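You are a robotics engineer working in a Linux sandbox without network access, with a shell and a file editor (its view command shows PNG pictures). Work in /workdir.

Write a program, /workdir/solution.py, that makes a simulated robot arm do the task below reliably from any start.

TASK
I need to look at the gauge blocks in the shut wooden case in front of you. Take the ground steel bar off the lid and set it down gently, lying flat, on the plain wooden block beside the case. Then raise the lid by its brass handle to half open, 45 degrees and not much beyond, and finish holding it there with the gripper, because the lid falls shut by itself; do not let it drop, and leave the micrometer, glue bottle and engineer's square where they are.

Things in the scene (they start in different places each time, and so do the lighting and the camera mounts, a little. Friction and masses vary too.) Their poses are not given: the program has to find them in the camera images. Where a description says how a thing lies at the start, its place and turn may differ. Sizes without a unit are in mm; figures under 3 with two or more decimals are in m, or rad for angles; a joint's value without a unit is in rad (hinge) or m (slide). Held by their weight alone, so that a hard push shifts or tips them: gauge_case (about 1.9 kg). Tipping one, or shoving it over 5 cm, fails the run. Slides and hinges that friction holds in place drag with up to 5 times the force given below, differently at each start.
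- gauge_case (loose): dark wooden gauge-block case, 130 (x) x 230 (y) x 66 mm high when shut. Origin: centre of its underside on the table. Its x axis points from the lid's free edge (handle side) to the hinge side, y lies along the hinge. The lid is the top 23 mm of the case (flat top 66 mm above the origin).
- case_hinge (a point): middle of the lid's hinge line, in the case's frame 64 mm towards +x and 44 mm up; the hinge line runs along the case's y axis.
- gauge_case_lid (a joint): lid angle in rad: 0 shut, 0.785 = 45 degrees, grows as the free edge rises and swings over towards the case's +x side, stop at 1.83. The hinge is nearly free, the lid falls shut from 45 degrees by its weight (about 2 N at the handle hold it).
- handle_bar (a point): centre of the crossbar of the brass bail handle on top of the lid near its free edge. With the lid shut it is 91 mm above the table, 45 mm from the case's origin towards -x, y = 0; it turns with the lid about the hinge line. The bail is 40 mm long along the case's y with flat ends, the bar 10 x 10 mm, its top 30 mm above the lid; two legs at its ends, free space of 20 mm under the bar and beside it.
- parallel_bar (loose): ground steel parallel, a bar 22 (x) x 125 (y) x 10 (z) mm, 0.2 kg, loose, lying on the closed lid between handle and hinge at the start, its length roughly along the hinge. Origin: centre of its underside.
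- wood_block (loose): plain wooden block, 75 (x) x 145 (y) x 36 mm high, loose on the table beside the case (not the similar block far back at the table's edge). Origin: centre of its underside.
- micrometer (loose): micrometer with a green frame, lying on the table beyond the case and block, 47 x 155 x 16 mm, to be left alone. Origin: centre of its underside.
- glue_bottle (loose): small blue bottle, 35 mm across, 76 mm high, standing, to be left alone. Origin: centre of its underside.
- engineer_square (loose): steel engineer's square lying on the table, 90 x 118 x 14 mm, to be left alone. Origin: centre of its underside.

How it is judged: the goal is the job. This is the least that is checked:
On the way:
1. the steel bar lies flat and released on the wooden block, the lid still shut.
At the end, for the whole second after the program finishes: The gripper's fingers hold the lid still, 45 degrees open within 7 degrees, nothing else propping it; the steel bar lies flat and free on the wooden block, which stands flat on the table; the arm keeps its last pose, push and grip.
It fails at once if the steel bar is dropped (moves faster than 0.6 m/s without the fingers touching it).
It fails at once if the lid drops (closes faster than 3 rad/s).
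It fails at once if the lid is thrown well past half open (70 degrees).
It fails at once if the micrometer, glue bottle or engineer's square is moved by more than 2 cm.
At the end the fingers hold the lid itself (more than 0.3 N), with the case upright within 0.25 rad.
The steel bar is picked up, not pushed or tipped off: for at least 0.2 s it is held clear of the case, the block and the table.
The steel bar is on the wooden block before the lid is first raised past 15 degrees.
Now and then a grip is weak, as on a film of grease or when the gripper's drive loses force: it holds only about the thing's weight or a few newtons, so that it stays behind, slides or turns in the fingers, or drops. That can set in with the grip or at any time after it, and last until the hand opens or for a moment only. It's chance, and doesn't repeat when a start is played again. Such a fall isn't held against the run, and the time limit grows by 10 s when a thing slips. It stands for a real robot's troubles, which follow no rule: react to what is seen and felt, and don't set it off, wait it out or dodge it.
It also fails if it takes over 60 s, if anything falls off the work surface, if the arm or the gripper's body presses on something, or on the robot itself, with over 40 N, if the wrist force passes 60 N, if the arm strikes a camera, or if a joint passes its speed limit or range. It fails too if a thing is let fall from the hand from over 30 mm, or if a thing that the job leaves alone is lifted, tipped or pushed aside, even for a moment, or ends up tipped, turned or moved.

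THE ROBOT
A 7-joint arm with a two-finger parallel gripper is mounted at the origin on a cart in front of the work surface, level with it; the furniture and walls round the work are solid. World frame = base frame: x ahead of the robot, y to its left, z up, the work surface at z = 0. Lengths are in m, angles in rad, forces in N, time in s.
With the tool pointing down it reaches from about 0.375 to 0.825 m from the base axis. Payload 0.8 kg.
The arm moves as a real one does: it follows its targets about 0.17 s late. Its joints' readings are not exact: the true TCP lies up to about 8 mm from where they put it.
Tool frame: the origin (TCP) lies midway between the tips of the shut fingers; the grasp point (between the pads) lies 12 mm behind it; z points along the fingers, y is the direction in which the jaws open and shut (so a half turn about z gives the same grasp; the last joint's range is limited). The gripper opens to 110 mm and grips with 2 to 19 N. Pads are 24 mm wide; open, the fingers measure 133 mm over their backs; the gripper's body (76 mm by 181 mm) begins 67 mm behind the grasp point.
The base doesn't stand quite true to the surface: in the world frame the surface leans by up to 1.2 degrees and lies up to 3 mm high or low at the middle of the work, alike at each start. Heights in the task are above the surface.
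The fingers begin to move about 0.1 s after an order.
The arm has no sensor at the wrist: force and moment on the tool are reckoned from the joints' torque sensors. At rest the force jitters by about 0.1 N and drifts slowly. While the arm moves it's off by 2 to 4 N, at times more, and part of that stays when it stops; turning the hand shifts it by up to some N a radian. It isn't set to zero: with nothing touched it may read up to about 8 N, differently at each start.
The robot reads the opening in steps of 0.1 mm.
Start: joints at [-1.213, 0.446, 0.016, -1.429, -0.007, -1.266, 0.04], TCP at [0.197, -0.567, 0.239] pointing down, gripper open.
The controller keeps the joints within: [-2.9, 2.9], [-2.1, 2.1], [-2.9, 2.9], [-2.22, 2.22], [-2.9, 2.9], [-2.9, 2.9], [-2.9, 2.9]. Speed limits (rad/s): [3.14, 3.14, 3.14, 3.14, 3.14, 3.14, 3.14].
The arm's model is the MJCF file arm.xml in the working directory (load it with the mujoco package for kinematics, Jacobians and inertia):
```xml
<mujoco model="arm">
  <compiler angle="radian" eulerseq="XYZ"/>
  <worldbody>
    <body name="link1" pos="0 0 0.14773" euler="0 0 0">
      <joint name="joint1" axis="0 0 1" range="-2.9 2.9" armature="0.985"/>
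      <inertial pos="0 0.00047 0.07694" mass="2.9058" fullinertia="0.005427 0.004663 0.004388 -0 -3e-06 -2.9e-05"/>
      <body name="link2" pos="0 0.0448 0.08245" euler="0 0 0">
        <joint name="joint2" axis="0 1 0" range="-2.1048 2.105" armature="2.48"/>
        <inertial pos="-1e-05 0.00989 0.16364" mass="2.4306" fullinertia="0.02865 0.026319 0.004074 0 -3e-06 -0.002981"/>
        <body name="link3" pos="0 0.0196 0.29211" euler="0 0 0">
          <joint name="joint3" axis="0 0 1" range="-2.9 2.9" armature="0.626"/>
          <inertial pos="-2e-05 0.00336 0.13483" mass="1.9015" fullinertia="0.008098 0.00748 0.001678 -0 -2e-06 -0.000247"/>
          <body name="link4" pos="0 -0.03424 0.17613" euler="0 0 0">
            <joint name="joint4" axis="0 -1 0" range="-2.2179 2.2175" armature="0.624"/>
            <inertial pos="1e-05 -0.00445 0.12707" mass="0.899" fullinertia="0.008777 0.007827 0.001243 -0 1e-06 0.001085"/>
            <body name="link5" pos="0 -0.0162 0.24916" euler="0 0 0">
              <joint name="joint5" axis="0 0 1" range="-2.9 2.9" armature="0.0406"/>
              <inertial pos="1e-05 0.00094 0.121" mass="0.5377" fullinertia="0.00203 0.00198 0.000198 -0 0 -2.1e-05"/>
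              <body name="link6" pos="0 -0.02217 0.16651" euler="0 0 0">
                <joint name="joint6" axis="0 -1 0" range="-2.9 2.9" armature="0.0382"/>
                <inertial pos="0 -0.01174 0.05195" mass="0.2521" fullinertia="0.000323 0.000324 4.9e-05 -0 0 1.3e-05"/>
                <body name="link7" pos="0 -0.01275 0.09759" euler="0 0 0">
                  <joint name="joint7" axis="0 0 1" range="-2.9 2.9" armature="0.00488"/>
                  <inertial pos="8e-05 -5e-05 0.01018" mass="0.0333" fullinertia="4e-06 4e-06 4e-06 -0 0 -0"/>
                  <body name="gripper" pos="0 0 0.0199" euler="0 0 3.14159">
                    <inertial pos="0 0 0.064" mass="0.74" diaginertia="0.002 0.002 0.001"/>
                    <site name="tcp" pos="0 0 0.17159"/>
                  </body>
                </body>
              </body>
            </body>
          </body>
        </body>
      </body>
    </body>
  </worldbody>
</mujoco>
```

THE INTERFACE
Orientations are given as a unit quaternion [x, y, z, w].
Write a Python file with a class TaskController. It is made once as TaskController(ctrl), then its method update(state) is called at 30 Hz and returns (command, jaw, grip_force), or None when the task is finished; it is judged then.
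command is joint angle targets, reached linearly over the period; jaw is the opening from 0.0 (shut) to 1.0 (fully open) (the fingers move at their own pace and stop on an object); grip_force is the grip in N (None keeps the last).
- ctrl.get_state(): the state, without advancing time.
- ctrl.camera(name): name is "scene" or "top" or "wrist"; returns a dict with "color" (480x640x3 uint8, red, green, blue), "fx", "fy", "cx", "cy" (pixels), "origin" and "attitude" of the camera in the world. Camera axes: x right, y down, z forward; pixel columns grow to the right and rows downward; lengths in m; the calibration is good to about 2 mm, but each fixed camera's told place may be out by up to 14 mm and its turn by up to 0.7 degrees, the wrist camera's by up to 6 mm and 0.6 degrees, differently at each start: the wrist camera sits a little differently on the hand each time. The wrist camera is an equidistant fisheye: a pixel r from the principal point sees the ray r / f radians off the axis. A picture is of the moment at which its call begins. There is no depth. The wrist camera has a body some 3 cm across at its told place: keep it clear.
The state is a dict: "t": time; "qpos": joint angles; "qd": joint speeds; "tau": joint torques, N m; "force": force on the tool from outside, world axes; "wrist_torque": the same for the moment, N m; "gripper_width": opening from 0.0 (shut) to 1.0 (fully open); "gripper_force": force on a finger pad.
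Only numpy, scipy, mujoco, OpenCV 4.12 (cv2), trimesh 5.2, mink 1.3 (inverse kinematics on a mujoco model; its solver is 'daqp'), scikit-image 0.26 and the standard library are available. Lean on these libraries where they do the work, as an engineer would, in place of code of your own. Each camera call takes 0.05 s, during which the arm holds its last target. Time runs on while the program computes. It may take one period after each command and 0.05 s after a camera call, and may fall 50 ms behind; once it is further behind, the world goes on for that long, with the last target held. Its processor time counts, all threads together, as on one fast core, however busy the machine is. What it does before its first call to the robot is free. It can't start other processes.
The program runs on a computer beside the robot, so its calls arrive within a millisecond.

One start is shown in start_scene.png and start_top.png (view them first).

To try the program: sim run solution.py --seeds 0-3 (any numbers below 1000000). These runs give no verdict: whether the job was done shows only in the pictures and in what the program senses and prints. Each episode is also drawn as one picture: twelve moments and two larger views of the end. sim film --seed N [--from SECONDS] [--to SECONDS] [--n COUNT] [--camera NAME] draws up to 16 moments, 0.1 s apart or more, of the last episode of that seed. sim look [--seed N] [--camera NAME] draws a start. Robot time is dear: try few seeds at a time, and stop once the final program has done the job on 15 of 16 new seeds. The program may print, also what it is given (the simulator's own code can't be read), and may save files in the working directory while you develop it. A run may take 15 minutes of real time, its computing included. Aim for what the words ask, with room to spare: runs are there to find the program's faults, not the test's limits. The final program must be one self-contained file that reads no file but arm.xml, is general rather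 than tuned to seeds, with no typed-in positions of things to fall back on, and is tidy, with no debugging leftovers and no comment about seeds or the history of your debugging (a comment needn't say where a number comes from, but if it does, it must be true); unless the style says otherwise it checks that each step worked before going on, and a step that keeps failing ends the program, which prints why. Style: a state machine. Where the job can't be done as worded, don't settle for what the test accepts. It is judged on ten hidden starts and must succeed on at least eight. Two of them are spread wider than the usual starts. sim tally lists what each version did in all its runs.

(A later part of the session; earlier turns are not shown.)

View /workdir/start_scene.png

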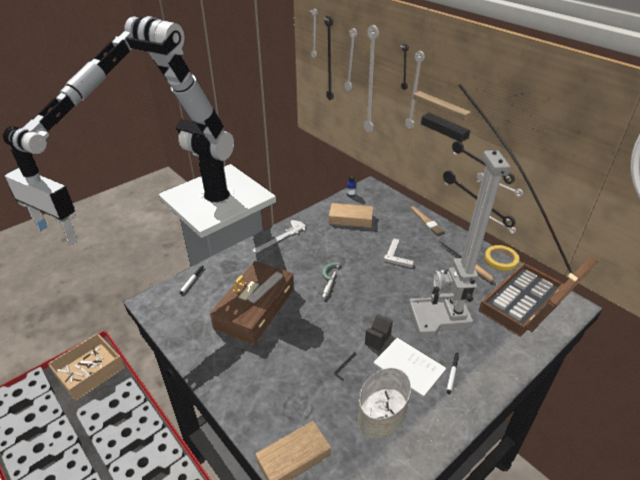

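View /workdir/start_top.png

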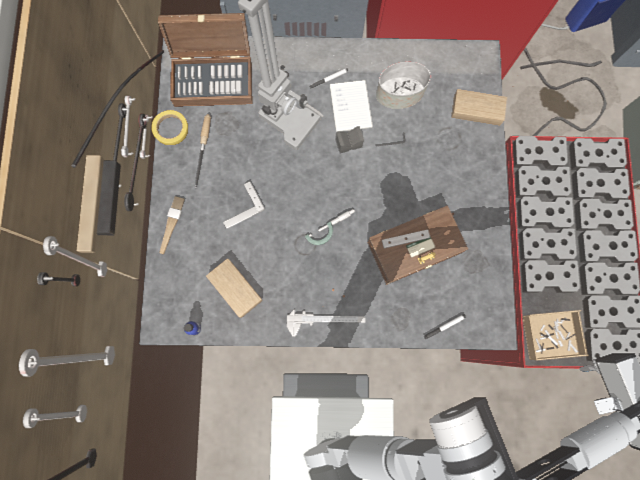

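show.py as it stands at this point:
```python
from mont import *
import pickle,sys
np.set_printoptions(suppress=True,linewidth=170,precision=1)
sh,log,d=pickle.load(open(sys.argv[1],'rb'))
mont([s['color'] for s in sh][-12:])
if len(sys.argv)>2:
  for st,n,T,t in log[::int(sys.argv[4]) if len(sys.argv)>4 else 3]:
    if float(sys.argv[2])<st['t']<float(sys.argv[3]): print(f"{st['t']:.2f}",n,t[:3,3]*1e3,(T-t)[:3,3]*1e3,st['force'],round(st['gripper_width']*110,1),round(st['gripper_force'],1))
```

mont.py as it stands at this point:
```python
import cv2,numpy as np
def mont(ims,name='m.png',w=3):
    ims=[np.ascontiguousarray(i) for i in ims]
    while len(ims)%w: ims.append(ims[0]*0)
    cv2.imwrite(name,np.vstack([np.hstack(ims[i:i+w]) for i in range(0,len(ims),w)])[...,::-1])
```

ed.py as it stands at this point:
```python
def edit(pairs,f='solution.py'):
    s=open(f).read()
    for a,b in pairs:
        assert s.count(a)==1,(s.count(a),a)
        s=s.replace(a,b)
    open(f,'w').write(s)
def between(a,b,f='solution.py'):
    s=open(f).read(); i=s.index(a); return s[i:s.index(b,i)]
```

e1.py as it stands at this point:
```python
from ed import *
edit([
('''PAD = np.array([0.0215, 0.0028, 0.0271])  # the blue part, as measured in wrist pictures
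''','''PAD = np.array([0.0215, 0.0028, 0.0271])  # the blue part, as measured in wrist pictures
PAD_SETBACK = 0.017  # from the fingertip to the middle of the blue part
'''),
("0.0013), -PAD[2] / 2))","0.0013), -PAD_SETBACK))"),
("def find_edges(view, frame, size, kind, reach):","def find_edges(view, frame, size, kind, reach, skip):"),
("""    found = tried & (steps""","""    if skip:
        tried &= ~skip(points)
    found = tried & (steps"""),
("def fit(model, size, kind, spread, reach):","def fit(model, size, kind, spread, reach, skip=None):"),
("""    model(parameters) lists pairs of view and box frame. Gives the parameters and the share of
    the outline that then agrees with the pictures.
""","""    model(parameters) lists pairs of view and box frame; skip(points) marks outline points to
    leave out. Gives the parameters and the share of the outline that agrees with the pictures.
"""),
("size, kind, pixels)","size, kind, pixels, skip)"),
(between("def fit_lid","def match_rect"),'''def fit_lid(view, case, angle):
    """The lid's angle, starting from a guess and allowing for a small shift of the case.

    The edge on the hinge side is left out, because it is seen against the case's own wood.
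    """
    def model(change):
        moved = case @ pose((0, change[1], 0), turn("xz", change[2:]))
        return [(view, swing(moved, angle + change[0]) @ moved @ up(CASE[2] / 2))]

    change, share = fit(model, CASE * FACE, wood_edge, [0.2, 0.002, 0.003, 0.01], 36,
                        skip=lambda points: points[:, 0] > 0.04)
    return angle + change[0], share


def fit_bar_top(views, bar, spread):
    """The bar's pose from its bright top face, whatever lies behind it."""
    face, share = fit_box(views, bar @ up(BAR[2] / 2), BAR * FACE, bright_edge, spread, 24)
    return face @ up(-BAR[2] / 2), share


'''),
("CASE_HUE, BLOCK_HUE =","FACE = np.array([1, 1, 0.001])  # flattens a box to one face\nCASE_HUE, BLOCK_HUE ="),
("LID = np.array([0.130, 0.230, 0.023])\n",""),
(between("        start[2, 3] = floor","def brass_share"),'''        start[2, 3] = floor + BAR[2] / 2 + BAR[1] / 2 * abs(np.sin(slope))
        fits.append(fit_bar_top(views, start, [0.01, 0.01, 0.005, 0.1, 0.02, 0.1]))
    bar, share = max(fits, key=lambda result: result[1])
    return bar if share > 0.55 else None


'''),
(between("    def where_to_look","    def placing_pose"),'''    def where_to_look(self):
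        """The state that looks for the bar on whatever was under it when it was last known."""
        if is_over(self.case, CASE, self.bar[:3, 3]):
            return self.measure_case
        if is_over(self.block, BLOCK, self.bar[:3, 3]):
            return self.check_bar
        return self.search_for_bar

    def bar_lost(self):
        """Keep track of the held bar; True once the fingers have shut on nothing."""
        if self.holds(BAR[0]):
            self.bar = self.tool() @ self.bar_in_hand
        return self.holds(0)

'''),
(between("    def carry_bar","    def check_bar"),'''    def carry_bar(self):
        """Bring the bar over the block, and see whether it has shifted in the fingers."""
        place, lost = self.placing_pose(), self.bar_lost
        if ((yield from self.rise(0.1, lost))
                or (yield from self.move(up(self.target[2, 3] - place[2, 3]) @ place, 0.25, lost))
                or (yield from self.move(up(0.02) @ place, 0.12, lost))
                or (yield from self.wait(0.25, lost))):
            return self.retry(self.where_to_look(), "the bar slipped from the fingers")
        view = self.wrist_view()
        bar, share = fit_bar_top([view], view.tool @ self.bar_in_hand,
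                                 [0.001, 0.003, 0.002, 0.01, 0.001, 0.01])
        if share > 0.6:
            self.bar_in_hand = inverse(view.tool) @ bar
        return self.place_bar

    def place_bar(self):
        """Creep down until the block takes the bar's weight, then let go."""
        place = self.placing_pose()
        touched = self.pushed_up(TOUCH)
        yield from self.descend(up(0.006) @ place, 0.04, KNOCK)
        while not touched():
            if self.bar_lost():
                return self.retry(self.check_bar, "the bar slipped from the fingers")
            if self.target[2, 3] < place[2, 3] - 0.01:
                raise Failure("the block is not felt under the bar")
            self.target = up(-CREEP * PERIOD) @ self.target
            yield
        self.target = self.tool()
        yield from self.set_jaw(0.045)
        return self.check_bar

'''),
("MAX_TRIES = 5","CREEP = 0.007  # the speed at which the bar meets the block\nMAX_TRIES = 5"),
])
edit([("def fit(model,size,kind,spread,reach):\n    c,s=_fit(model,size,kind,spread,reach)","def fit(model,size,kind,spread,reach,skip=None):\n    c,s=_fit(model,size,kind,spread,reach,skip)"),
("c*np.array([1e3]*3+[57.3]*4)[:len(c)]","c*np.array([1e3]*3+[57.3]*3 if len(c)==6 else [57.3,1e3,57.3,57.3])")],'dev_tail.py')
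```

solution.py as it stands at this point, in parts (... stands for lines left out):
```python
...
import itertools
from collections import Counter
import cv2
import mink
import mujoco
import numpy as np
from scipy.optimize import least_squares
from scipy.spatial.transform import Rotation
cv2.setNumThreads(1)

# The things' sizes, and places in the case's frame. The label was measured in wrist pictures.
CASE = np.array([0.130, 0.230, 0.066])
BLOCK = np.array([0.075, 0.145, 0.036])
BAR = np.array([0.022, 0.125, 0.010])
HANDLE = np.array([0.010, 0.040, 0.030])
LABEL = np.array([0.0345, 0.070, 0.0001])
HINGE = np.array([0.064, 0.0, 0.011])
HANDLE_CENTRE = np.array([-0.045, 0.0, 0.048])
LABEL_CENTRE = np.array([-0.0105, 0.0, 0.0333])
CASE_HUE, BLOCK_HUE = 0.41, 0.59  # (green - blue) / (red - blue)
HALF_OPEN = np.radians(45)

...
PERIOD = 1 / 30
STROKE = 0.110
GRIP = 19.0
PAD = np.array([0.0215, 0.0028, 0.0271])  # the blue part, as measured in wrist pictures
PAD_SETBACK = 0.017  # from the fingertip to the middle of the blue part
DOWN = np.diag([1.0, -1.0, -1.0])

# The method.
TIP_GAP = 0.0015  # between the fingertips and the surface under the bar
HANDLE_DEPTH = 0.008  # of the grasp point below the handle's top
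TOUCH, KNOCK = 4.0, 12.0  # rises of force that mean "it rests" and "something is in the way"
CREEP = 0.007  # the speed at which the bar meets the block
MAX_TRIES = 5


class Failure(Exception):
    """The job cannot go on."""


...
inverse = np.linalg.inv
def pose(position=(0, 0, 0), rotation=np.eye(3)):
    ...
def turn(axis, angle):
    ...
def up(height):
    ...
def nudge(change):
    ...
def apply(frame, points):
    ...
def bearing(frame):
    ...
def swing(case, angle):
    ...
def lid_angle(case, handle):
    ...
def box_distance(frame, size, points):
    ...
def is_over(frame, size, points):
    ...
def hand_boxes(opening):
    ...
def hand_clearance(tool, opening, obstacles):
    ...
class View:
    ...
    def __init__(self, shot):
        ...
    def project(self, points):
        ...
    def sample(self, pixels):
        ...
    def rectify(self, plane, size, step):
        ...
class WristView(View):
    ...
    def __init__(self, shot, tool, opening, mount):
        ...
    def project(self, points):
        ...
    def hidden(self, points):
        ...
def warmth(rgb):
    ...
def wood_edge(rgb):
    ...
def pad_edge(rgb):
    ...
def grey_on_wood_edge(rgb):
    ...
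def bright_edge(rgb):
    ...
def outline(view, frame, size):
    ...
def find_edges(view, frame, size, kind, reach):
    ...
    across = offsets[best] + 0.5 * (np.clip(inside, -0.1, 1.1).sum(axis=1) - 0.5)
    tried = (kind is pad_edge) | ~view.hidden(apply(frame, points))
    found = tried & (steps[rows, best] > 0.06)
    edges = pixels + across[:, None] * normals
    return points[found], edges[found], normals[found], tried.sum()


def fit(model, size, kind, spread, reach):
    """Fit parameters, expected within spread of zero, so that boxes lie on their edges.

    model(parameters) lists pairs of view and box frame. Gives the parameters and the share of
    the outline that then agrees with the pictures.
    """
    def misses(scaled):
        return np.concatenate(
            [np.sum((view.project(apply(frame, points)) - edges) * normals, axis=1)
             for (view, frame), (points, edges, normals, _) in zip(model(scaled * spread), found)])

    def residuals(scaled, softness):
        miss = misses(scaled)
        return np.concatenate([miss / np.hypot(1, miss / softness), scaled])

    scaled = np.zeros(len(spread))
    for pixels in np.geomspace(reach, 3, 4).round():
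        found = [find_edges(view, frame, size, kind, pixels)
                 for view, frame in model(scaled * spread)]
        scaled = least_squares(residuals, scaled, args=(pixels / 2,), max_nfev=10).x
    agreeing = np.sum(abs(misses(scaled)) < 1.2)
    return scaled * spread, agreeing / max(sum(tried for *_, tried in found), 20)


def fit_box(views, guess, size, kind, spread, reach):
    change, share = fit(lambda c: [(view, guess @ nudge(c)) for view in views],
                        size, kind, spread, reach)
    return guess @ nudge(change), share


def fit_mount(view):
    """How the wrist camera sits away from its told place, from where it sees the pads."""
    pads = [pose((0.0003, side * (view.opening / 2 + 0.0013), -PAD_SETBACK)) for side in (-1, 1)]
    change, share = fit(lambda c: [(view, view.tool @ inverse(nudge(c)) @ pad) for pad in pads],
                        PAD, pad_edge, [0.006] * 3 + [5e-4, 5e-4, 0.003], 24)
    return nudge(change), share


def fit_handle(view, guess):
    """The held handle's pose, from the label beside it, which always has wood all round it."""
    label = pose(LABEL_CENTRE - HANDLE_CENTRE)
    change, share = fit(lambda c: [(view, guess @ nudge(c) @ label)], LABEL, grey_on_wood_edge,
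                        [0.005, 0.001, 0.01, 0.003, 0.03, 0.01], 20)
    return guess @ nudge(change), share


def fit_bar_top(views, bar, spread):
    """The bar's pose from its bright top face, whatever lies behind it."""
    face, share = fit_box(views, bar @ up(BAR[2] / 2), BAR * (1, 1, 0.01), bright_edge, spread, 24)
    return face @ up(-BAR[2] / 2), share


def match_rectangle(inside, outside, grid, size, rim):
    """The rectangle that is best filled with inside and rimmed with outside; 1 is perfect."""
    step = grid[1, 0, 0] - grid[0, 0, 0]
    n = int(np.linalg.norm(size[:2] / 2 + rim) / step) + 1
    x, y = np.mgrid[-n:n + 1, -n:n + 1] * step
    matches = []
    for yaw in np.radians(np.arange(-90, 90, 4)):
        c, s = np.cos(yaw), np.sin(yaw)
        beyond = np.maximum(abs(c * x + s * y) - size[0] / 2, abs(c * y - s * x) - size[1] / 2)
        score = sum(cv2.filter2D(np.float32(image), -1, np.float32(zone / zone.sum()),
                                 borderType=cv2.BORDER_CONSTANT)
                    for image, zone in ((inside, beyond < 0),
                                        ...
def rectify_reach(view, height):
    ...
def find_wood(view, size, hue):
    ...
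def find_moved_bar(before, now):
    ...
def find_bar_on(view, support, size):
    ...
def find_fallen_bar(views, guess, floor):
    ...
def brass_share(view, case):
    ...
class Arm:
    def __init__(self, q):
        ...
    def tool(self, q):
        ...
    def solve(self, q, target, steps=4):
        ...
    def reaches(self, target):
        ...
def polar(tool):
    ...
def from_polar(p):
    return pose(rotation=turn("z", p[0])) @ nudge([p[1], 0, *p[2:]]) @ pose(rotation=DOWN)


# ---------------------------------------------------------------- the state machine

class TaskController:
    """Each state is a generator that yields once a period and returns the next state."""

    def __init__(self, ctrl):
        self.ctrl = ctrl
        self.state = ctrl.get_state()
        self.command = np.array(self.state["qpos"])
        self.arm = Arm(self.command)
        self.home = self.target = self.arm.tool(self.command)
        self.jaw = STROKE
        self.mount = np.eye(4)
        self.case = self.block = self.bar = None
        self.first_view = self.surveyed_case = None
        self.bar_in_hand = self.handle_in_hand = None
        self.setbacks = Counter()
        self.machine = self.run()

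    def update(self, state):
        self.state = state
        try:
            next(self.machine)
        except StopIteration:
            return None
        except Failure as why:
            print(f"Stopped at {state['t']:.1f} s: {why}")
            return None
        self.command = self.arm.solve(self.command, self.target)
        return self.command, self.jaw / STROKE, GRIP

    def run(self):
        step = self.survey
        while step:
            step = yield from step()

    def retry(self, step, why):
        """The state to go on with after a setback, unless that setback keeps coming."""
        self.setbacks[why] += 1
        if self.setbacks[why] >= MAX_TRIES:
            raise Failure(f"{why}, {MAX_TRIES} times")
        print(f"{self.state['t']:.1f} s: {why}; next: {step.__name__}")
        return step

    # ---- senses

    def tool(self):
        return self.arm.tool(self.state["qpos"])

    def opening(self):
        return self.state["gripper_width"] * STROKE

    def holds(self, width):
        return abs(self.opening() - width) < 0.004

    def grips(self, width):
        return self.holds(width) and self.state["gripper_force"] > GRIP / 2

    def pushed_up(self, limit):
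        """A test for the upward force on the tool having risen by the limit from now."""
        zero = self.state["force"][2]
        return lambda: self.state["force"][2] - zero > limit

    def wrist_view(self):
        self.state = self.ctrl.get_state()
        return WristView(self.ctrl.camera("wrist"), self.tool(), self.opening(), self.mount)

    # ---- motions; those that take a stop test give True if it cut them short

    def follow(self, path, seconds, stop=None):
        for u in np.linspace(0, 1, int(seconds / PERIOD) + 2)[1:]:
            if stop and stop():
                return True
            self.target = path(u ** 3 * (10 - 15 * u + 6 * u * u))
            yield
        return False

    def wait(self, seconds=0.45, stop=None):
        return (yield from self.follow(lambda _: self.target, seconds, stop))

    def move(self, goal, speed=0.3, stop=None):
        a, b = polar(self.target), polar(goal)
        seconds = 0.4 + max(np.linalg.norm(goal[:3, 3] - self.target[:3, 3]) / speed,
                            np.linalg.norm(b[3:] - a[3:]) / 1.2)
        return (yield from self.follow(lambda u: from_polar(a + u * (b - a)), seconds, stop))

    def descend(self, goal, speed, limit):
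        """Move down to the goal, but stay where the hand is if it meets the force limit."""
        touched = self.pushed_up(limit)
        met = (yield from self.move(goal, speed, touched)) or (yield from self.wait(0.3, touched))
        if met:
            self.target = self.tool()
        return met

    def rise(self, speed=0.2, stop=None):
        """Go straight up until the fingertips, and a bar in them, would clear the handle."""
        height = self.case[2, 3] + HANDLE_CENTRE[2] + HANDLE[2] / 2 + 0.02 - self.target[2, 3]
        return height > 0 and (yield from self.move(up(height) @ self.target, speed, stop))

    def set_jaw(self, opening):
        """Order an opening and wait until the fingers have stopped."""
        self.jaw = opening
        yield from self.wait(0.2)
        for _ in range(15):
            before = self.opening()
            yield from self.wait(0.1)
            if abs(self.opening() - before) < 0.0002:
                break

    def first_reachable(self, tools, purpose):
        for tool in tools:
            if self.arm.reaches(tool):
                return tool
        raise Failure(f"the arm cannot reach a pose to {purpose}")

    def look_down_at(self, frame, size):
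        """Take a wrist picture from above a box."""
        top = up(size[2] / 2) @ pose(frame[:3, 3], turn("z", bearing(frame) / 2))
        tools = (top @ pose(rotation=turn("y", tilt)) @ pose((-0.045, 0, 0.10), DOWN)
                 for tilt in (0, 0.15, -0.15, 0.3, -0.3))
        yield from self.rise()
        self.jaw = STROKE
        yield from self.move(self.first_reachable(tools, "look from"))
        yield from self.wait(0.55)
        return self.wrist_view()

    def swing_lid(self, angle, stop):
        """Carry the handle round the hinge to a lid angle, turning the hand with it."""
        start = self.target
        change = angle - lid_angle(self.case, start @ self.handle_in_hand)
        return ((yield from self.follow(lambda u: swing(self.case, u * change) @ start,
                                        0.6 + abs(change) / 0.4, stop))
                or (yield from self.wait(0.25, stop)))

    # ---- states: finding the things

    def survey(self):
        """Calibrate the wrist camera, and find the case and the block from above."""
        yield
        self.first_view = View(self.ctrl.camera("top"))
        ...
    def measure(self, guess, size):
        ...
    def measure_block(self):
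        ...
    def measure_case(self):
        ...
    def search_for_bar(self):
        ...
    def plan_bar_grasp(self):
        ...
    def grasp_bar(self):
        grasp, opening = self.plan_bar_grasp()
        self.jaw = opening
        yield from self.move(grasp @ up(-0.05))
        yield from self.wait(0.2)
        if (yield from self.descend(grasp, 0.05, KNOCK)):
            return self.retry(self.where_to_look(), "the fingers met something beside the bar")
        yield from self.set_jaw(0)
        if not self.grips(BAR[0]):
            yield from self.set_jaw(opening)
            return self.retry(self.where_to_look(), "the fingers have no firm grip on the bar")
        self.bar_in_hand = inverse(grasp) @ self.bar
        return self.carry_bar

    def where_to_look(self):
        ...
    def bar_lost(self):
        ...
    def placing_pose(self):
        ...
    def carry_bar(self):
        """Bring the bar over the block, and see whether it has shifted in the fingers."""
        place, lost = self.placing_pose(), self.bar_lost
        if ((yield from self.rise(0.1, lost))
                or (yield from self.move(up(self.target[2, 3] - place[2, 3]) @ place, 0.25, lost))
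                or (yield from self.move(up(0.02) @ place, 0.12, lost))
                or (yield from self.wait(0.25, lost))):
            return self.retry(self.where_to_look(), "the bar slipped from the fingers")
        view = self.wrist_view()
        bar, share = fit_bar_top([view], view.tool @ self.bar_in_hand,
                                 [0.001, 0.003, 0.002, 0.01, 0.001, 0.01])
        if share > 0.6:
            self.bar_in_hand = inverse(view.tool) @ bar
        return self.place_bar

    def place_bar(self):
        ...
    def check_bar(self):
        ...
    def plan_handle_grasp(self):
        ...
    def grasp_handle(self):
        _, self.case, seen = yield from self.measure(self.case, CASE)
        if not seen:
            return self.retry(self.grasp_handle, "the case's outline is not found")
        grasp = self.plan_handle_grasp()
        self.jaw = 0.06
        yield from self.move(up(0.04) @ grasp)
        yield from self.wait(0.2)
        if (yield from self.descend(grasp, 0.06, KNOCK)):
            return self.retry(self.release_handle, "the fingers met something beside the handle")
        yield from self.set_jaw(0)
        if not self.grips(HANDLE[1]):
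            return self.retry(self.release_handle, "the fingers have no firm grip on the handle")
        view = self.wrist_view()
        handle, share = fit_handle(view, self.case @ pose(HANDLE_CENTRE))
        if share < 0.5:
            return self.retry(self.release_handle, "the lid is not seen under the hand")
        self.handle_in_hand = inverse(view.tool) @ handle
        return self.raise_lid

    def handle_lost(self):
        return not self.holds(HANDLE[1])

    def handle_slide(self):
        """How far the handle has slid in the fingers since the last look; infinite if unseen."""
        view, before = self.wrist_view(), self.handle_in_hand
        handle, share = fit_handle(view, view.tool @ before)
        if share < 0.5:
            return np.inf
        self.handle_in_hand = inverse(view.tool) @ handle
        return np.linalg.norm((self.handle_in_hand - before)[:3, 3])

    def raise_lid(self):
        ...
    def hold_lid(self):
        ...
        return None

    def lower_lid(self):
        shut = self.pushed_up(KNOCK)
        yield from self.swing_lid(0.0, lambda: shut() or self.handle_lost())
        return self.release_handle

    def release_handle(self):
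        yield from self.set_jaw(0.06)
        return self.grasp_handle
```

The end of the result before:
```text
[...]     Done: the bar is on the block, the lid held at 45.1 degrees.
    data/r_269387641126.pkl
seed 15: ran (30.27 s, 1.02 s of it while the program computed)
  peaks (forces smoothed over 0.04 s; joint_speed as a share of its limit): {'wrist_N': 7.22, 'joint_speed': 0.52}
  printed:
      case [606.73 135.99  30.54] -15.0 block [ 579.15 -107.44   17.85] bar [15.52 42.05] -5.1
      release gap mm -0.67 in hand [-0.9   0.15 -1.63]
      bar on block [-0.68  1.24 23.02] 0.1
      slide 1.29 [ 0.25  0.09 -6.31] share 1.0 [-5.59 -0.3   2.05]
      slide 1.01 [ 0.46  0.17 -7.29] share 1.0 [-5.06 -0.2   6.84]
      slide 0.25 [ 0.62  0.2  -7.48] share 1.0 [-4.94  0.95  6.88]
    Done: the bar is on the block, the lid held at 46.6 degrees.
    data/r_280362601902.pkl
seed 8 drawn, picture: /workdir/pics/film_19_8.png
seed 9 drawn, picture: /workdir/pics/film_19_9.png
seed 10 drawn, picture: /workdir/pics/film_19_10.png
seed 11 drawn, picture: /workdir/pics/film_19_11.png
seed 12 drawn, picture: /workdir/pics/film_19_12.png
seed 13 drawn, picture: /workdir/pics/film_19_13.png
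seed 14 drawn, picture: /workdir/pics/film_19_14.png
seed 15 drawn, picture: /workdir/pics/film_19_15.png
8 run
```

```bash
cd /workdir; python show.py data/r_249693821210.pkl 10.3 11.8 2; cat > t7.py <<'E'
from solution import *
from mont import *
import pickle,glob
np.set_printoptions(suppress=True,precision=2,linewidth=150)
A=Arm(np.zeros(7));ims=[]
for f in (274417161766,249693821210,280362601902,269387641126,241013052857,237606131231,240854994237,265750556123):
    sh,log,d=pickle.load(open(f'data/r_{f}.pkl','rb'))
    for k,s in enumerate(sh[-4:]):
        v=WristView(s,A.tool(s['st']['qpos']),.04,d['mount'])
        if k==0: H=inverse(v.tool)@d['case']@pose(HANDLE_CENTRE)
        h,q=fit_handle(v,v.tool@H); r=inverse(v.tool@H)@h
        print(f,k,r[:3,3]*1e3,Rotation.from_matrix(r[:3,:3]).as_rotvec()*57.3,round(q,2))
        if len(ims)<6 and k<3:
            im=cv2.resize(s['color'][170:300,240:430],None,fx=3,fy=3,interpolation=cv2.INTER_CUBIC)
            p,e,n,_=find_edges(v,h@pose(LABEL_CENTRE-HANDLE_CENTRE),LABEL,grey_on_wood_edge,3)
            for p in e: cv2.circle(im,tuple(((p+.5-[240,170])*3).astype(int).tolist()),1,(255,0,0),-1)
            ims.append(im)
mont(ims,'m2.png')
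E
python t7.py
```

View /workdir/m2.png

```text
10.33 grasp_bar [579.4 299.4  64.5] [-0.1 -0.  -0.1] [2.7 5.2 2.4] 37.9 0.0
10.40 grasp_bar [579.3 299.4  64.4] [-0.  -0.  -0.1] [2.6 5.1 2.3] 36.4 0.0
10.47 grasp_bar [579.3 299.4  64.4] [-0.  -0.  -0.1] [2.7 5.2 2.4] 29.2 0.0
10.53 grasp_bar [579.3 299.4  64.4] [-0. -0. -0.] [2.7 5.3 2.9] 21.8 19.0
10.60 grasp_bar [579.4 299.4  64.4] [-0. -0. -0.] [2.7 5.1 2.6] 21.8 19.0
10.67 grasp_bar [579.3 299.4  64.4] [-0. -0. -0.] [2.6 5.2 2.7] 21.8 19.0
10.73 grasp_bar [579.3 299.4  64.4] [-0. -0. -0.] [2.7 5.1 2.6] 21.9 14.5
10.80 carry_bar [579.3 299.4  64.4] [-0.  -0.   0.1] [2.8 5.1 2.7] 21.9 12.8
10.87 carry_bar [579.3 299.4  64.4] [-0.  -0.   1.2] [2.6 5.  2.7] 21.9 12.7
10.93 carry_bar [579.4 299.4  64.4] [-0.  -0.   3.7] [2.6 5.2 2.6] 21.9 12.7
11.00 carry_bar [579.3 299.3  64.4] [-0.  -0.   7.6] [3.2 5.7 2.4] 21.9 12.7
11.07 carry_bar [578.5 298.9  64.4] [ 0.8  0.5 12.9] [3.1 5.  2.4] 21.9 12.7
11.13 carry_bar [577.1 298.1  65. ] [ 2.2  1.2 18.6] [ 3.1  5.6 -0.6] 21.9 12.7
11.20 carry_bar [575.7 297.3  67.9] [ 3.6  2.  22.5] [ 3.6  6.8 -0.6] 21.8 12.7
11.27 carry_bar [575.3 297.1  73.4] [ 4.   2.2 23.5] [2.4 5.9 0.3] 14.0 0.0
11.33 measure_case [576.6 297.8  81.2] [ 2.7  1.5 18.8] [3.1 4.9 2.2] 3.5 0.0
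11.40 measure_case [577.8 298.5  89.2] [ 1.5  0.8 11.6] [3.7 5.2 0.1] 0.9 0.0
11.47 measure_case [578.8 299.1  95.4] [0.5 0.3 7.8] [3.2 5.4 0.9] 0.5 0.0
11.53 measure_case [579.2 299.2  98.8] [0.2 0.1 7.6] [2.9 3.9 0.3] 0.5 0.0
11.60 measure_case [578.9 299.1 101. ] [0.4 0.2 8.7] [3.6 4.3 0.4] 0.5 0.0
11.67 measure_case [578.8 299.1 103.5] [0.5 0.3 8.6] [4.1 4.4 0.2] 0.5 0.0
11.73 measure_case [578.9 299.1 106.5] [0.4 0.2 6.4] [3.8 4.7 1.6] 0.5 0.0
274417161766 0 [ 0.03 -0.14  1.81] [0.03 1.01 0.09] 1.0
274417161766 1 [0.73 0.13 4.85] [ 0.    2.47 -0.08] 1.0
274417161766 2 [0.2  0.15 2.85] [0.02 1.63 0.29] 1.0
274417161766 3 [0.13 0.17 2.94] [0.04 2.46 0.37] 1.0
249693821210 0 [ 0.45 -0.35 -0.88] [-0.02 -1.   -0.25] 0.99
249693821210 1 [ 0.81 -0.25  2.32] [ 0.01  0.63 -0.  ] 0.97
249693821210 2 [ 0.81 -0.51  2.2 ] [-0.02  0.27 -0.07] 0.99
249693821210 3 [ 0.78 -0.5   2.08] [-0.02  0.17 -0.1 ] 0.98
280362601902 0 [ 1.24 -0.59  0.2 ] [-0.01 -0.6  -0.11] 1.0
280362601902 1 [ 1.59 -0.46  1.6 ] [-0.02  0.14 -0.08] 1.0
280362601902 2 [ 1.46 -0.54  2.47] [-0.    0.4  -0.03] 1.0
280362601902 3 [ 1.48 -0.56  2.53] [ 0.    0.56 -0.06] 1.0
269387641126 0 [ 0.89 -0.36  4.76] [ 0.01  3.02 -0.15] 1.0
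269387641126 1 [ 0.94 -0.34  4.69] [ 0.01  2.53 -0.19] 1.0
269387641126 2 [ 0.78 -0.22  4.04] [0.01 2.24 0.01] 1.0
269387641126 3 [ 0.87 -0.16  4.44] [0.01 3.07 0.01] 1.0
241013052857 0 [-0.38 -0.28  2.55] [ 0.    0.53 -0.08] 1.0
241013052857 1 [-0.25 -0.33  3.2 ] [ 0.02  0.4  -0.08] 1.0
241013052857 2 [-0.29 -0.25  3.59] [0.01 0.99 0.11] 1.0
241013052857 3 [-0.29 -0.21  3.61] [0.01 0.99 0.1 ] 1.0
237606131231 0 [ 0.94 -0.94  2.63] [ 0.    1.02 -0.02] 1.0
237606131231 1 [ 1.24 -0.83  3.16] [-0.02  1.06 -0.08] 1.0
237606131231 2 [ 0.99 -0.84  2.61] [ 0.    0.81 -0.13] 1.0
237606131231 3 [ 1.1  -0.76  3.14] [ 0.    0.89 -0.14] 1.0
240854994237 0 [ 0.39 -0.06  1.38] [-0.    0.84 -0.17] 1.0
240854994237 1 [ 0.54 -0.06  1.11] [0.   0.4  0.05] 1.0
240854994237 2 [ 0.45 -0.03  2.05] [-0.02  0.76 -0.34] 0.99
240854994237 3 [0.69 0.01 2.44] [-0.03  0.62 -0.34] 1.0
265750556123 0 [ 0.32 -0.79  2.09] [-0.02  0.25 -0.12] 1.0
265750556123 1 [ 0.59 -0.76  2.46] [-0.   -0.03 -0.15] 1.0
265750556123 2 [ 0.38 -0.76  3.12] [ 0.01  0.41 -0.04] 0.99
265750556123 3 [ 0.38 -0.69  3.17] [ 0.01  0.45 -0.03] 0.99
```

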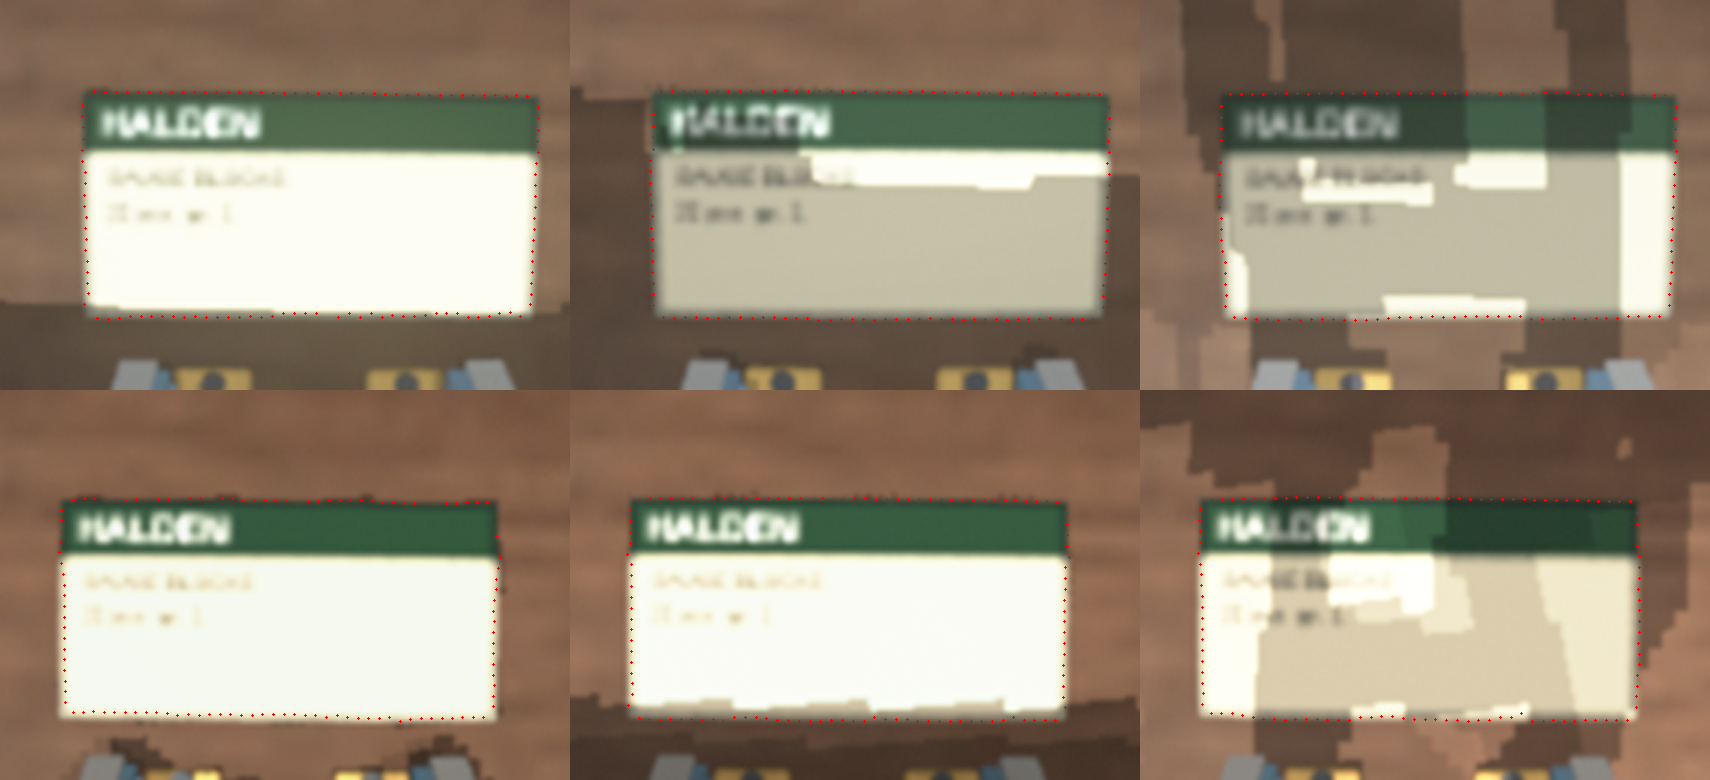

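```bash
cd /workdir; cat > e3.py <<'E'
from ed import *
edit([
("LABEL = np.array([0.0345, 0.070, 0.0001])","LABEL = np.array([0.035, 0.0706, 0.0001])"),
("def fit(model, size, kind, spread, reach):","def fit(model, spread, reach):"),
("""    model(parameters) lists pairs of view and box frame. Gives the parameters and the share of
    the outline that then agrees with the pictures.""","""    model(parameters) lists the view, frame, size and kind of edge of each box. Gives the
    parameters and the share of the outlines that then agrees with the pictures."""),
("""        return np.concatenate(
            [np.sum((view.project(apply(frame, points)) - edges) * normals, axis=1)
             for (view, frame), (points, edges, normals, _) in zip(model(scaled * spread), found)])
""","""        boxes = model(scaled * spread)
        return np.concatenate(
            [np.sum((view.project(apply(frame, points)) - edges) * normals, axis=1)
             for (view, frame, *_), (points, edges, normals, _) in zip(boxes, found)])
"""),
("""[find_edges(view, frame, size, kind, pixels)
                 for view, frame in model(scaled * spread)]""","[find_edges(*box, pixels) for box in model(scaled * spread)]"),
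("""[(view, guess @ nudge(c)) for view in views],
                        size, kind, spread, reach)""","""[(view, guess @ nudge(c), size, kind) for view in views],
                        spread, reach)"""),
("""    change, share = fit(lambda c: [(view, view.tool @ inverse(nudge(c)) @ pad) for pad in pads],
                        PAD, pad_edge, [0.006]""","""    change, share = fit(
        lambda c: [(view, view.tool @ inverse(nudge(c)) @ pad, PAD, pad_edge) for pad in pads],
        [0.006]"""),
(between("def fit_handle","def fit_bar_top"),'''def fit_handle(view, guess):
    """The held handle's pose, from the lid that it stands on.

    The label, which always has wood all round it, gives it roughly. The lid's rim, of which
    parts may be lost against the brown walls, refines it.
    """
    def label(handle):
        return view, handle @ pose(LABEL_CENTRE - HANDLE_CENTRE), LABEL, grey_on_wood_edge

    def rim(handle):
        top = handle @ pose(-HANDLE_CENTRE) @ up(CASE[2] / 2)
        return view, top, CASE * (1, 1, 0.001), wood_edge

    spread = [0.005, 0.001, 0.01, 0.002, 0.01, 0.003]
    change, share = fit(lambda c: [label(guess @ nudge(c))], spread, 20)
    rough = guess @ nudge(change)
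    change, _ = fit(lambda c: [part(rough @ nudge(c)) for part in (label, rim)], spread, 6)
    return rough @ nudge(change), share


'''),
])
edit([(between("def fit(","class Spy",'dev_tail.py'),'''def fit(model,spread,reach):
    c,s=_fit(model,spread,reach); LAST[0]=round(s,2); b=model(c)[0]
    if VERB or s<.6: print('   fit',b[3].__name__,b[2][0],c*np.array([1e3]*3+[57.3]*3),round(s,2))
    return c,s
''')],'dev_tail.py')
E
python e3.py; python t7.py; cat > t8.py <<'E'
import pickle,glob,numpy as np
for f in sorted(glob.glob('data/r_*')):
    sh,log,d=pickle.load(open(f,'rb'))
    print(f,[(n,np.round(np.percentile([l[0]['gripper_force'] for l in log if l[1]==n],[0,5,100]),1).tolist()) for n in ('carry_bar','raise_lid')])
E
python t8.py
```

```text
274417161766 0 [-0.29 -0.14  0.57] [-0.07  0.85  0.01] 0.99
274417161766 1 [-0.25 -0.02  1.46] [-0.12  0.44 -0.  ] 0.97
274417161766 2 [-0.3   0.09  0.58] [-0.06  0.92  0.22] 1.0
274417161766 3 [-0.43  0.11  0.47] [-0.05  1.63  0.28] 1.0
249693821210 0 [ 0.97 -0.48 -0.22] [-0.07  1.35 -0.03] 0.97
249693821210 1 [ 0.73 -0.45  0.75] [-0.11  0.86  0.07] 1.0
249693821210 2 [ 0.66 -0.6   0.44] [-0.02  0.14  0.  ] 0.99
249693821210 3 [ 0.66 -0.59  0.45] [-0.05  0.13 -0.01] 0.99
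280362601902 0 [ 1.78 -0.66  0.38] [-0.05  1.59 -0.02] 1.0
280362601902 1 [ 1.77 -0.5   0.67] [-0.03  1.01  0.02] 1.0
280362601902 2 [ 1.56 -0.49  0.53] [-0.13  0.92 -0.07] 1.0
280362601902 3 [ 1.55 -0.52  0.56] [-0.17  0.99 -0.1 ] 1.0
269387641126 0 [-0.11 -0.43  1.31] [ 0.01  1.15 -0.17] 1.0
269387641126 1 [-0.01 -0.41  1.37] [ 0.    0.67 -0.19] 1.0
269387641126 2 [ 0.01 -0.28  1.  ] [0.09 0.87 0.01] 1.0
269387641126 3 [ 0.   -0.23  1.04] [0.09 1.6  0.03] 0.99
241013052857 0 [-0.37 -0.39  1.03] [-0.08  1.02 -0.08] 1.0
241013052857 1 [-0.37 -0.41  1.16] [-0.06  0.49 -0.11] 1.0
241013052857 2 [-0.44 -0.3   0.98] [0.01 0.81 0.08] 1.0
241013052857 3 [-0.42 -0.28  1.  ] [0.02 0.87 0.08] 1.0
237606131231 0 [ 0.88 -1.02  0.5 ] [-0.18  1.29  0.01] 1.0
237606131231 1 [ 0.99 -0.93  0.58] [-0.15  0.62  0.01] 1.0
237606131231 2 [ 0.88 -0.9   0.17] [-0.2   0.8  -0.17] 1.0
237606131231 3 [ 0.86 -0.78  0.35] [-0.17  0.42 -0.16] 1.0
240854994237 0 [ 0.36 -0.28 -0.6 ] [-0.32  1.22  0.07] 1.0
240854994237 1 [ 0.48 -0.21 -0.31] [-0.25  0.64  0.21] 1.0
240854994237 2 [ 0.22 -0.25 -0.39] [-0.2   0.33 -0.22] 0.99
240854994237 3 [ 0.34 -0.18 -0.11] [-0.18 -0.22 -0.19] 1.0
265750556123 0 [ 0.46 -0.88  0.83] [-0.1   1.12 -0.06] 1.0
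265750556123 1 [ 0.61 -0.86  0.92] [-0.05  0.34 -0.1 ] 1.0
265750556123 2 [ 0.34 -0.76  0.8 ] [-0.1   0.53 -0.1 ] 1.0
265750556123 3 [ 0.33 -0.7   0.77] [-0.06  0.49 -0.08] 0.99
data/r_237606131231.pkl [('carry_bar', [19.0, 19.0, 19.0]), ('raise_lid', [19.0, 19.0, 19.1])]
data/r_240854994237.pkl [('carry_bar', [19.0, 19.0, 19.0]), ('raise_lid', [18.9, 19.0, 19.0])]
data/r_241013052857.pkl [('carry_bar', [19.0, 19.0, 19.0]), ('raise_lid', [19.0, 19.0, 19.0])]
data/r_249693821210.pkl [('carry_bar', [0.0, 12.7, 19.0]), ('raise_lid', [19.0, 19.0, 19.0])]
data/r_265750556123.pkl [('carry_bar', [19.0, 19.0, 19.0]), ('raise_lid', [19.0, 19.0, 19.1])]
data/r_269387641126.pkl [('carry_bar', [19.0, 19.0, 19.0]), ('raise_lid', [19.0, 19.0, 19.0])]
data/r_274417161766.pkl [('carry_bar', [19.0, 19.0, 19.0]), ('raise_lid', [19.0, 19.0, 19.0])]
data/r_280362601902.pkl [('carry_bar', [19.0, 19.0, 19.0]), ('raise_lid', [19.0, 19.0, 19.0])]
data/r_550227141552.pkl [('carry_bar', [19.0, 19.0, 19.0]), ('raise_lid', [19.0, 19.0, 19.1])]
data/r_551501572786.pkl [('carry_bar', [19.0, 19.0, 19.0]), ('raise_lid', [19.0, 19.0, 19.0])]
data/r_552548693623.pkl [('carry_bar', [19.0, 19.0, 19.0]), ('raise_lid', [19.0, 19.0, 19.1])]
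data/r_552848108365.pkl [('carry_bar', [19.0, 19.0, 19.0]), ('raise_lid', [19.0, 19.0, 19.1])]
data/r_897022656996.pkl [('carry_bar', [19.0, 19.0, 23.1]), ('raise_lid', [19.0, 19.0, 19.1])]
data/r_909153507702.pkl [('carry_bar', [19.0, 19.0, 25.8]), ('raise_lid', [19.0, 19.0, 19.1])]
```

```bash
cd /workdir; cat > e4.py <<'E'
from ed import *
edit([
("> GRIP / 2","> 0.9 * GRIP"),
("MAX_TRIES = 5","GIVE, BINDING = 0.0004, 3.0  # the hand yields by GIVE m/s per N of hinge force over BINDING\nMAX_TRIES = 5"),
("        self.setbacks = Counter()\n","        self.free_force = None\n        self.setbacks = Counter()\n"),
(between("    def swing_lid","    # ---- states: finding"),'''    def swing_lid(self, change, stop):
        """Carry the handle round the hinge, turning with it and yielding if the hinge binds."""
        start, shift = self.target, np.zeros(3)

        def path(u):
            tool = swing(self.case, u * change) @ start
            spoke = (tool @ self.handle_in_hand)[:3, 3] - apply(self.case, HINGE)
            spoke /= np.linalg.norm(spoke)
            force = (self.state["force"] - self.free_force) @ spoke
            shift[:] += spoke * (force - np.clip(force, -BINDING, BINDING)) * GIVE * PERIOD
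            return pose(np.clip(shift, -0.004, 0.004)) @ tool

        return ((yield from self.follow(path, 0.6 + abs(change) / 0.4, stop))
                or (yield from self.wait(0.25, stop)))

'''),
("""        return self.carry_bar

""",'''        return self.lift_bar

    def lift_bar(self):
        """Lift the bar clear; if the grip weakens, put it back rather than carry it so."""
        grasp = self.target
        if not (yield from self.rise(0.08, lambda: not self.grips(BAR[0]))):
            return self.carry_bar
        self.target = self.tool()
        touched = self.pushed_up(KNOCK)
        yield from self.move(grasp, 0.05, lambda: touched() or not self.holds(BAR[0]))
        yield from self.wait(0.2)
        if not self.holds(0):
            yield from self.set_jaw(0.03)
        return self.retry(self.where_to_look(), "the grip on the bar gave way")

'''),
("""        if ((yield from self.rise(0.1, lost))
                or (yield from self.move(up(self.t""","""        if ((yield from self.move(up(self.t"""),
("""        yield from self.set_jaw(0)
        if not self.grips(HANDLE""","""        self.free_force = np.array(self.state["force"])
        yield from self.set_jaw(0)
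        if not self.grips(HANDLE"""),
(between("""        view = self.wrist_view()
        handle, share = fit_handle(view, self.case""","    def release_handle"),
'''        self.handle_in_hand = inverse(grasp) @ self.case @ pose(HANDLE_CENTRE)
        return self.raise_lid

    def held_angle(self):
        return lid_angle(self.case, self.tool() @ self.handle_in_hand)

    def lid_follows(self, change, slack):
        """Swing the lid; True if the grip stays firm and the handle is seen not to have slid."""
        if (yield from self.swing_lid(change, lambda: not self.grips(HANDLE[1]))):
            return False
        view, before = self.wrist_view(), self.handle_in_hand
        handle, share = fit_handle(view, view.tool @ before)
        yield
        if share < 0.5:
            return False
        self.handle_in_hand = inverse(view.tool) @ handle
        slide = np.linalg.norm((self.handle_in_hand - before)[:3, 3])
        return slide < slack and self.grips(HANDLE[1])

    def raise_lid(self):
        """Open the lid a little, and if it comes along, to half open."""
        for angle in (np.radians(8), HALF_OPEN):
            if not (yield from self.lid_follows(angle - self.held_angle(), 0.005)):
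                return self.retry(self.lower_lid, "the grip on the handle gave way")
        return self.hold_lid

    def hold_lid(self):
        """See that the lid is half open and stays there."""
        if not (yield from self.lid_follows(0.0, 0.0015)):
            return self.retry(self.lower_lid, "the grip on the handle gave way")
        angle = self.held_angle()
        if abs(angle - HALF_OPEN) > np.radians(3):
            return self.retry(self.lower_lid, "the lid is not at half open")
        print(f"Done: the bar is on the block, the lid held at {np.degrees(angle):.1f} degrees.")
        return None

    def lower_lid(self):
        """Shut the lid, as long as the handle is still between the fingers."""
        shut = self.pushed_up(KNOCK)
        yield from self.swing_lid(-self.held_angle(), lambda: shut() or not self.holds(HANDLE[1]))
        return self.release_handle

'''),
])
edit([(between("    def handle_slide","    def update",'dev_tail.py'),'''    def lid_follows(s,c,sl):
        b=s.handle_in_hand; r=yield from super().lid_follows(c,sl); print('  slide',(s.handle_in_hand-b)[:3,3]*1e3,'share',LAST[0],s.state['force']-s.free_force); return r
''')],'dev_tail.py')
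E
python e4.py; cat > drop_tail.py <<'E'
Dev=TaskController
class TaskController(Dev):
    n=0
    def update(s,st):
        r=super().update(st)
        if r and s.name=='carry_bar' and s.n<5:
            a=np.linalg.norm((s.tool()-s.case)[:2,3]); b=np.linalg.norm((s.tool()-s.block)[:2,3])
            frac=.12+.55*((s.case[0,3]*37)%1)
            if a/(a+b)>frac:
                if s.n==0: print('INJECT',round(frac,2),round(st['t'],1))
                s.n+=1; return r[0],.25,r[2]
        return r
E
cat solution.py dev_tail.py drop_tail.py > dev.py; sim run dev.py --seeds 16-19
```

```text
seed 16: stopped at 60.00 s: out of time (60.0 s, 3.38 s of it while the program computed)
  peaks (forces smoothed over 0.04 s; joint_speed as a share of its limit): {'wrist_N': 2.46, 'joint_speed': 0.49}
  printed:
      case [ 603.86 -275.82   34.67] 12.0 block [566.16 159.57  16.17] bar [ 27.96 -18.95] -8.0
    INJECT 0.31 13.2
    13.7 s: the bar slipped from the fingers; next: search_for_bar
       fit grey_on_wood_edge 0.022 [ -3.72 -12.68   0.    -0.     0.    -0.66] 0.47
       fit grey_on_wood_edge 0.022 [0. 0. 0. 0. 0. 0.] 0.0
    26.5 s: the fingers have no firm grip on the bar; next: measure_case
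       fit grey_on_wood_edge 0.022 [ 0.24  0.01 -0.    0.    0.    1.9 ] 0.23
    29.3 s: the bar is not on the lid; next: search_for_bar
       fit grey_on_wood_edge 0.022 [ -3.69 -12.67   0.    -0.     0.    -0.62] 0.46
       fit grey_on_wood_edge 0.022 [0. 0. 0. 0. 0. 0.] 0.0
    41.7 s: the fingers have no firm grip on the bar; next: measure_case
       fit grey_on_wood_edge 0.022 [ 0.19  0.01 -0.    0.    0.    2.03] 0.22
    44.4 s: the bar is not on the lid; next: search_for_bar
       fit grey_on_wood_edge 0.022 [ -3.68 -12.57   0.    -0.     0.    -0.64] 0.47
       fit grey_on_wood_edge 0.022 [0. 0. 0. 0. 0. 0.] 0.0
    56.8 s: the fingers have no firm grip on the bar; next: measure_case
       fit grey_on_wood_edge 0.022 [ 0.2   0.01 -0.    0.   -0.    1.99] 0.22
    59.5 s: the bar is not on the lid; next: search_for_bar
seed 17: ran (45.97 s, 1.72 s of it while the program computed)
  peaks (forces smoothed over 0.04 s; joint_speed as a share of its limit): {'wrist_N': 8.17, 'joint_speed': 0.57}
  printed:
      case [509.24 263.95  31.31] 11.0 block [ 466.12 -285.1    21.99] bar [ 16.32 -14.62] -9.5
    INJECT 0.58 12.8
    13.3 s: the bar slipped from the fingers; next: search_for_bar
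       fit grey_on_wood_edge 0.022 [0. 0. 0. 0. 0. 0.] 0.0
       fit grey_on_wood_edge 0.022 [0. 0. 0. 0. 0. 0.] 0.0
      release gap mm 1.02 in hand [-0.14  0.02 -3.04]
      bar on block [ 0.23 -0.47 23.02] 0.1
      slide [ 1.16  0.22 -0.94] share 1.0 [-6.71  0.73  0.82]
      slide [-0.02 -0.13 -0.39] share 0.83 [-0.53 -0.03 -2.11]
      slide [ 0.15 -0.12 -0.11] share 0.83 [ 2.69  0.2  -5.38]
    Done: the bar is on the block, the lid held at 45.8 degrees.
    data/r_663945141989.pkl
seed 18: stopped at 60.00 s: out of time (60.0 s, 3.26 s of it while the program computed)
  peaks (forces smoothed over 0.04 s; joint_speed as a share of its limit): {'wrist_N': 2.02, 'joint_speed': 0.49}
  printed:
      case [ 570.51 -180.6    34.73] 1.0 block [489.54 274.61  16.74] bar [ 11.28 -38.06] 4.4
    INJECT 0.18 13.4
    13.9 s: the bar slipped from the fingers; next: search_for_bar
       fit grey_on_wood_edge 0.022 [-3.74 -9.63  0.   -0.    0.    1.21] 0.49
       fit grey_on_wood_edge 0.022 [-13.82  -0.52   0.     0.    -0.     2.21] 0.33
    26.6 s: the fingers have no firm grip on the bar; next: measure_case
       fit grey_on_wood_edge 0.022 [ 0.41  0.01 -0.    0.    0.    2.01] 0.23
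    29.4 s: the bar is not on the lid; next: search_for_bar
       fit grey_on_wood_edge 0.022 [-3.75 -9.6   0.    0.    0.    1.17] 0.49
       fit grey_on_wood_edge 0.022 [-13.83  -0.5    0.     0.    -0.     2.18] 0.33
    41.6 s: the fingers have no firm grip on the bar; next: measure_case
       fit grey_on_wood_edge 0.022 [ 0.41  0.01 -0.    0.    0.    2.01] 0.23
    44.4 s: the bar is not on the lid; next: search_for_bar
       fit grey_on_wood_edge 0.022 [-3.73 -9.61  0.   -0.    0.    1.18] 0.49
       fit grey_on_wood_edge 0.022 [-13.76  -0.53   0.     0.    -0.     2.28] 0.33
    56.7 s: the fingers have no firm grip on the bar; next: measure_case
       fit grey_on_wood_edge 0.022 [ 0.43  0.01 -0.    0.    0.    1.93] 0.23
    59.5 s: the bar is not on the lid; next: search_for_bar
seed 19: ran (46.42 s, 1.7 s of it while the program computed)
  peaks (forces smoothed over 0.04 s; joint_speed as a share of its limit): {'wrist_N': 7.92, 'joint_speed': 0.52}
  printed:
      case [ 541.4  -132.88   34.85] -31.0 block [470.7  199.25  17.2 ] bar [ 8.52 12.82] 0.4
    INJECT 0.14 12.3
    12.8 s: the bar slipped from the fingers; next: search_for_bar
       fit grey_on_wood_edge 0.022 [0. 0. 0. 0. 0. 0.] 0.0
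       fit grey_on_wood_edge 0.022 [0. 0. 0. 0. 0. 0.] 0.0
      release gap mm 0.13 in hand [-0.2   0.21 -1.52]
      bar on block [ 0.62  0.73 23.03] 0.1
      slide [0.1  0.42 0.21] share 0.89 [-3.36  3.33 -0.85]
      slide [-0.02 -0.26 -0.81] share 0.82 [ 1.63  1.66 -7.03]
      slide [ 0.02 -0.19 -0.02] share 0.82 [ 1.38  1.71 -5.19]
    Done: the bar is on the block, the lid held at 45.7 degrees.
    data/r_669692316566.pkl
seed 16 drawn, picture: /workdir/pics/film_23_16.png
seed 17 drawn, picture: /workdir/pics/film_23_17.png
seed 18 drawn, picture: /workdir/pics/film_23_18.png
seed 19 drawn, picture: /workdir/pics/film_23_19.png
4 run
```

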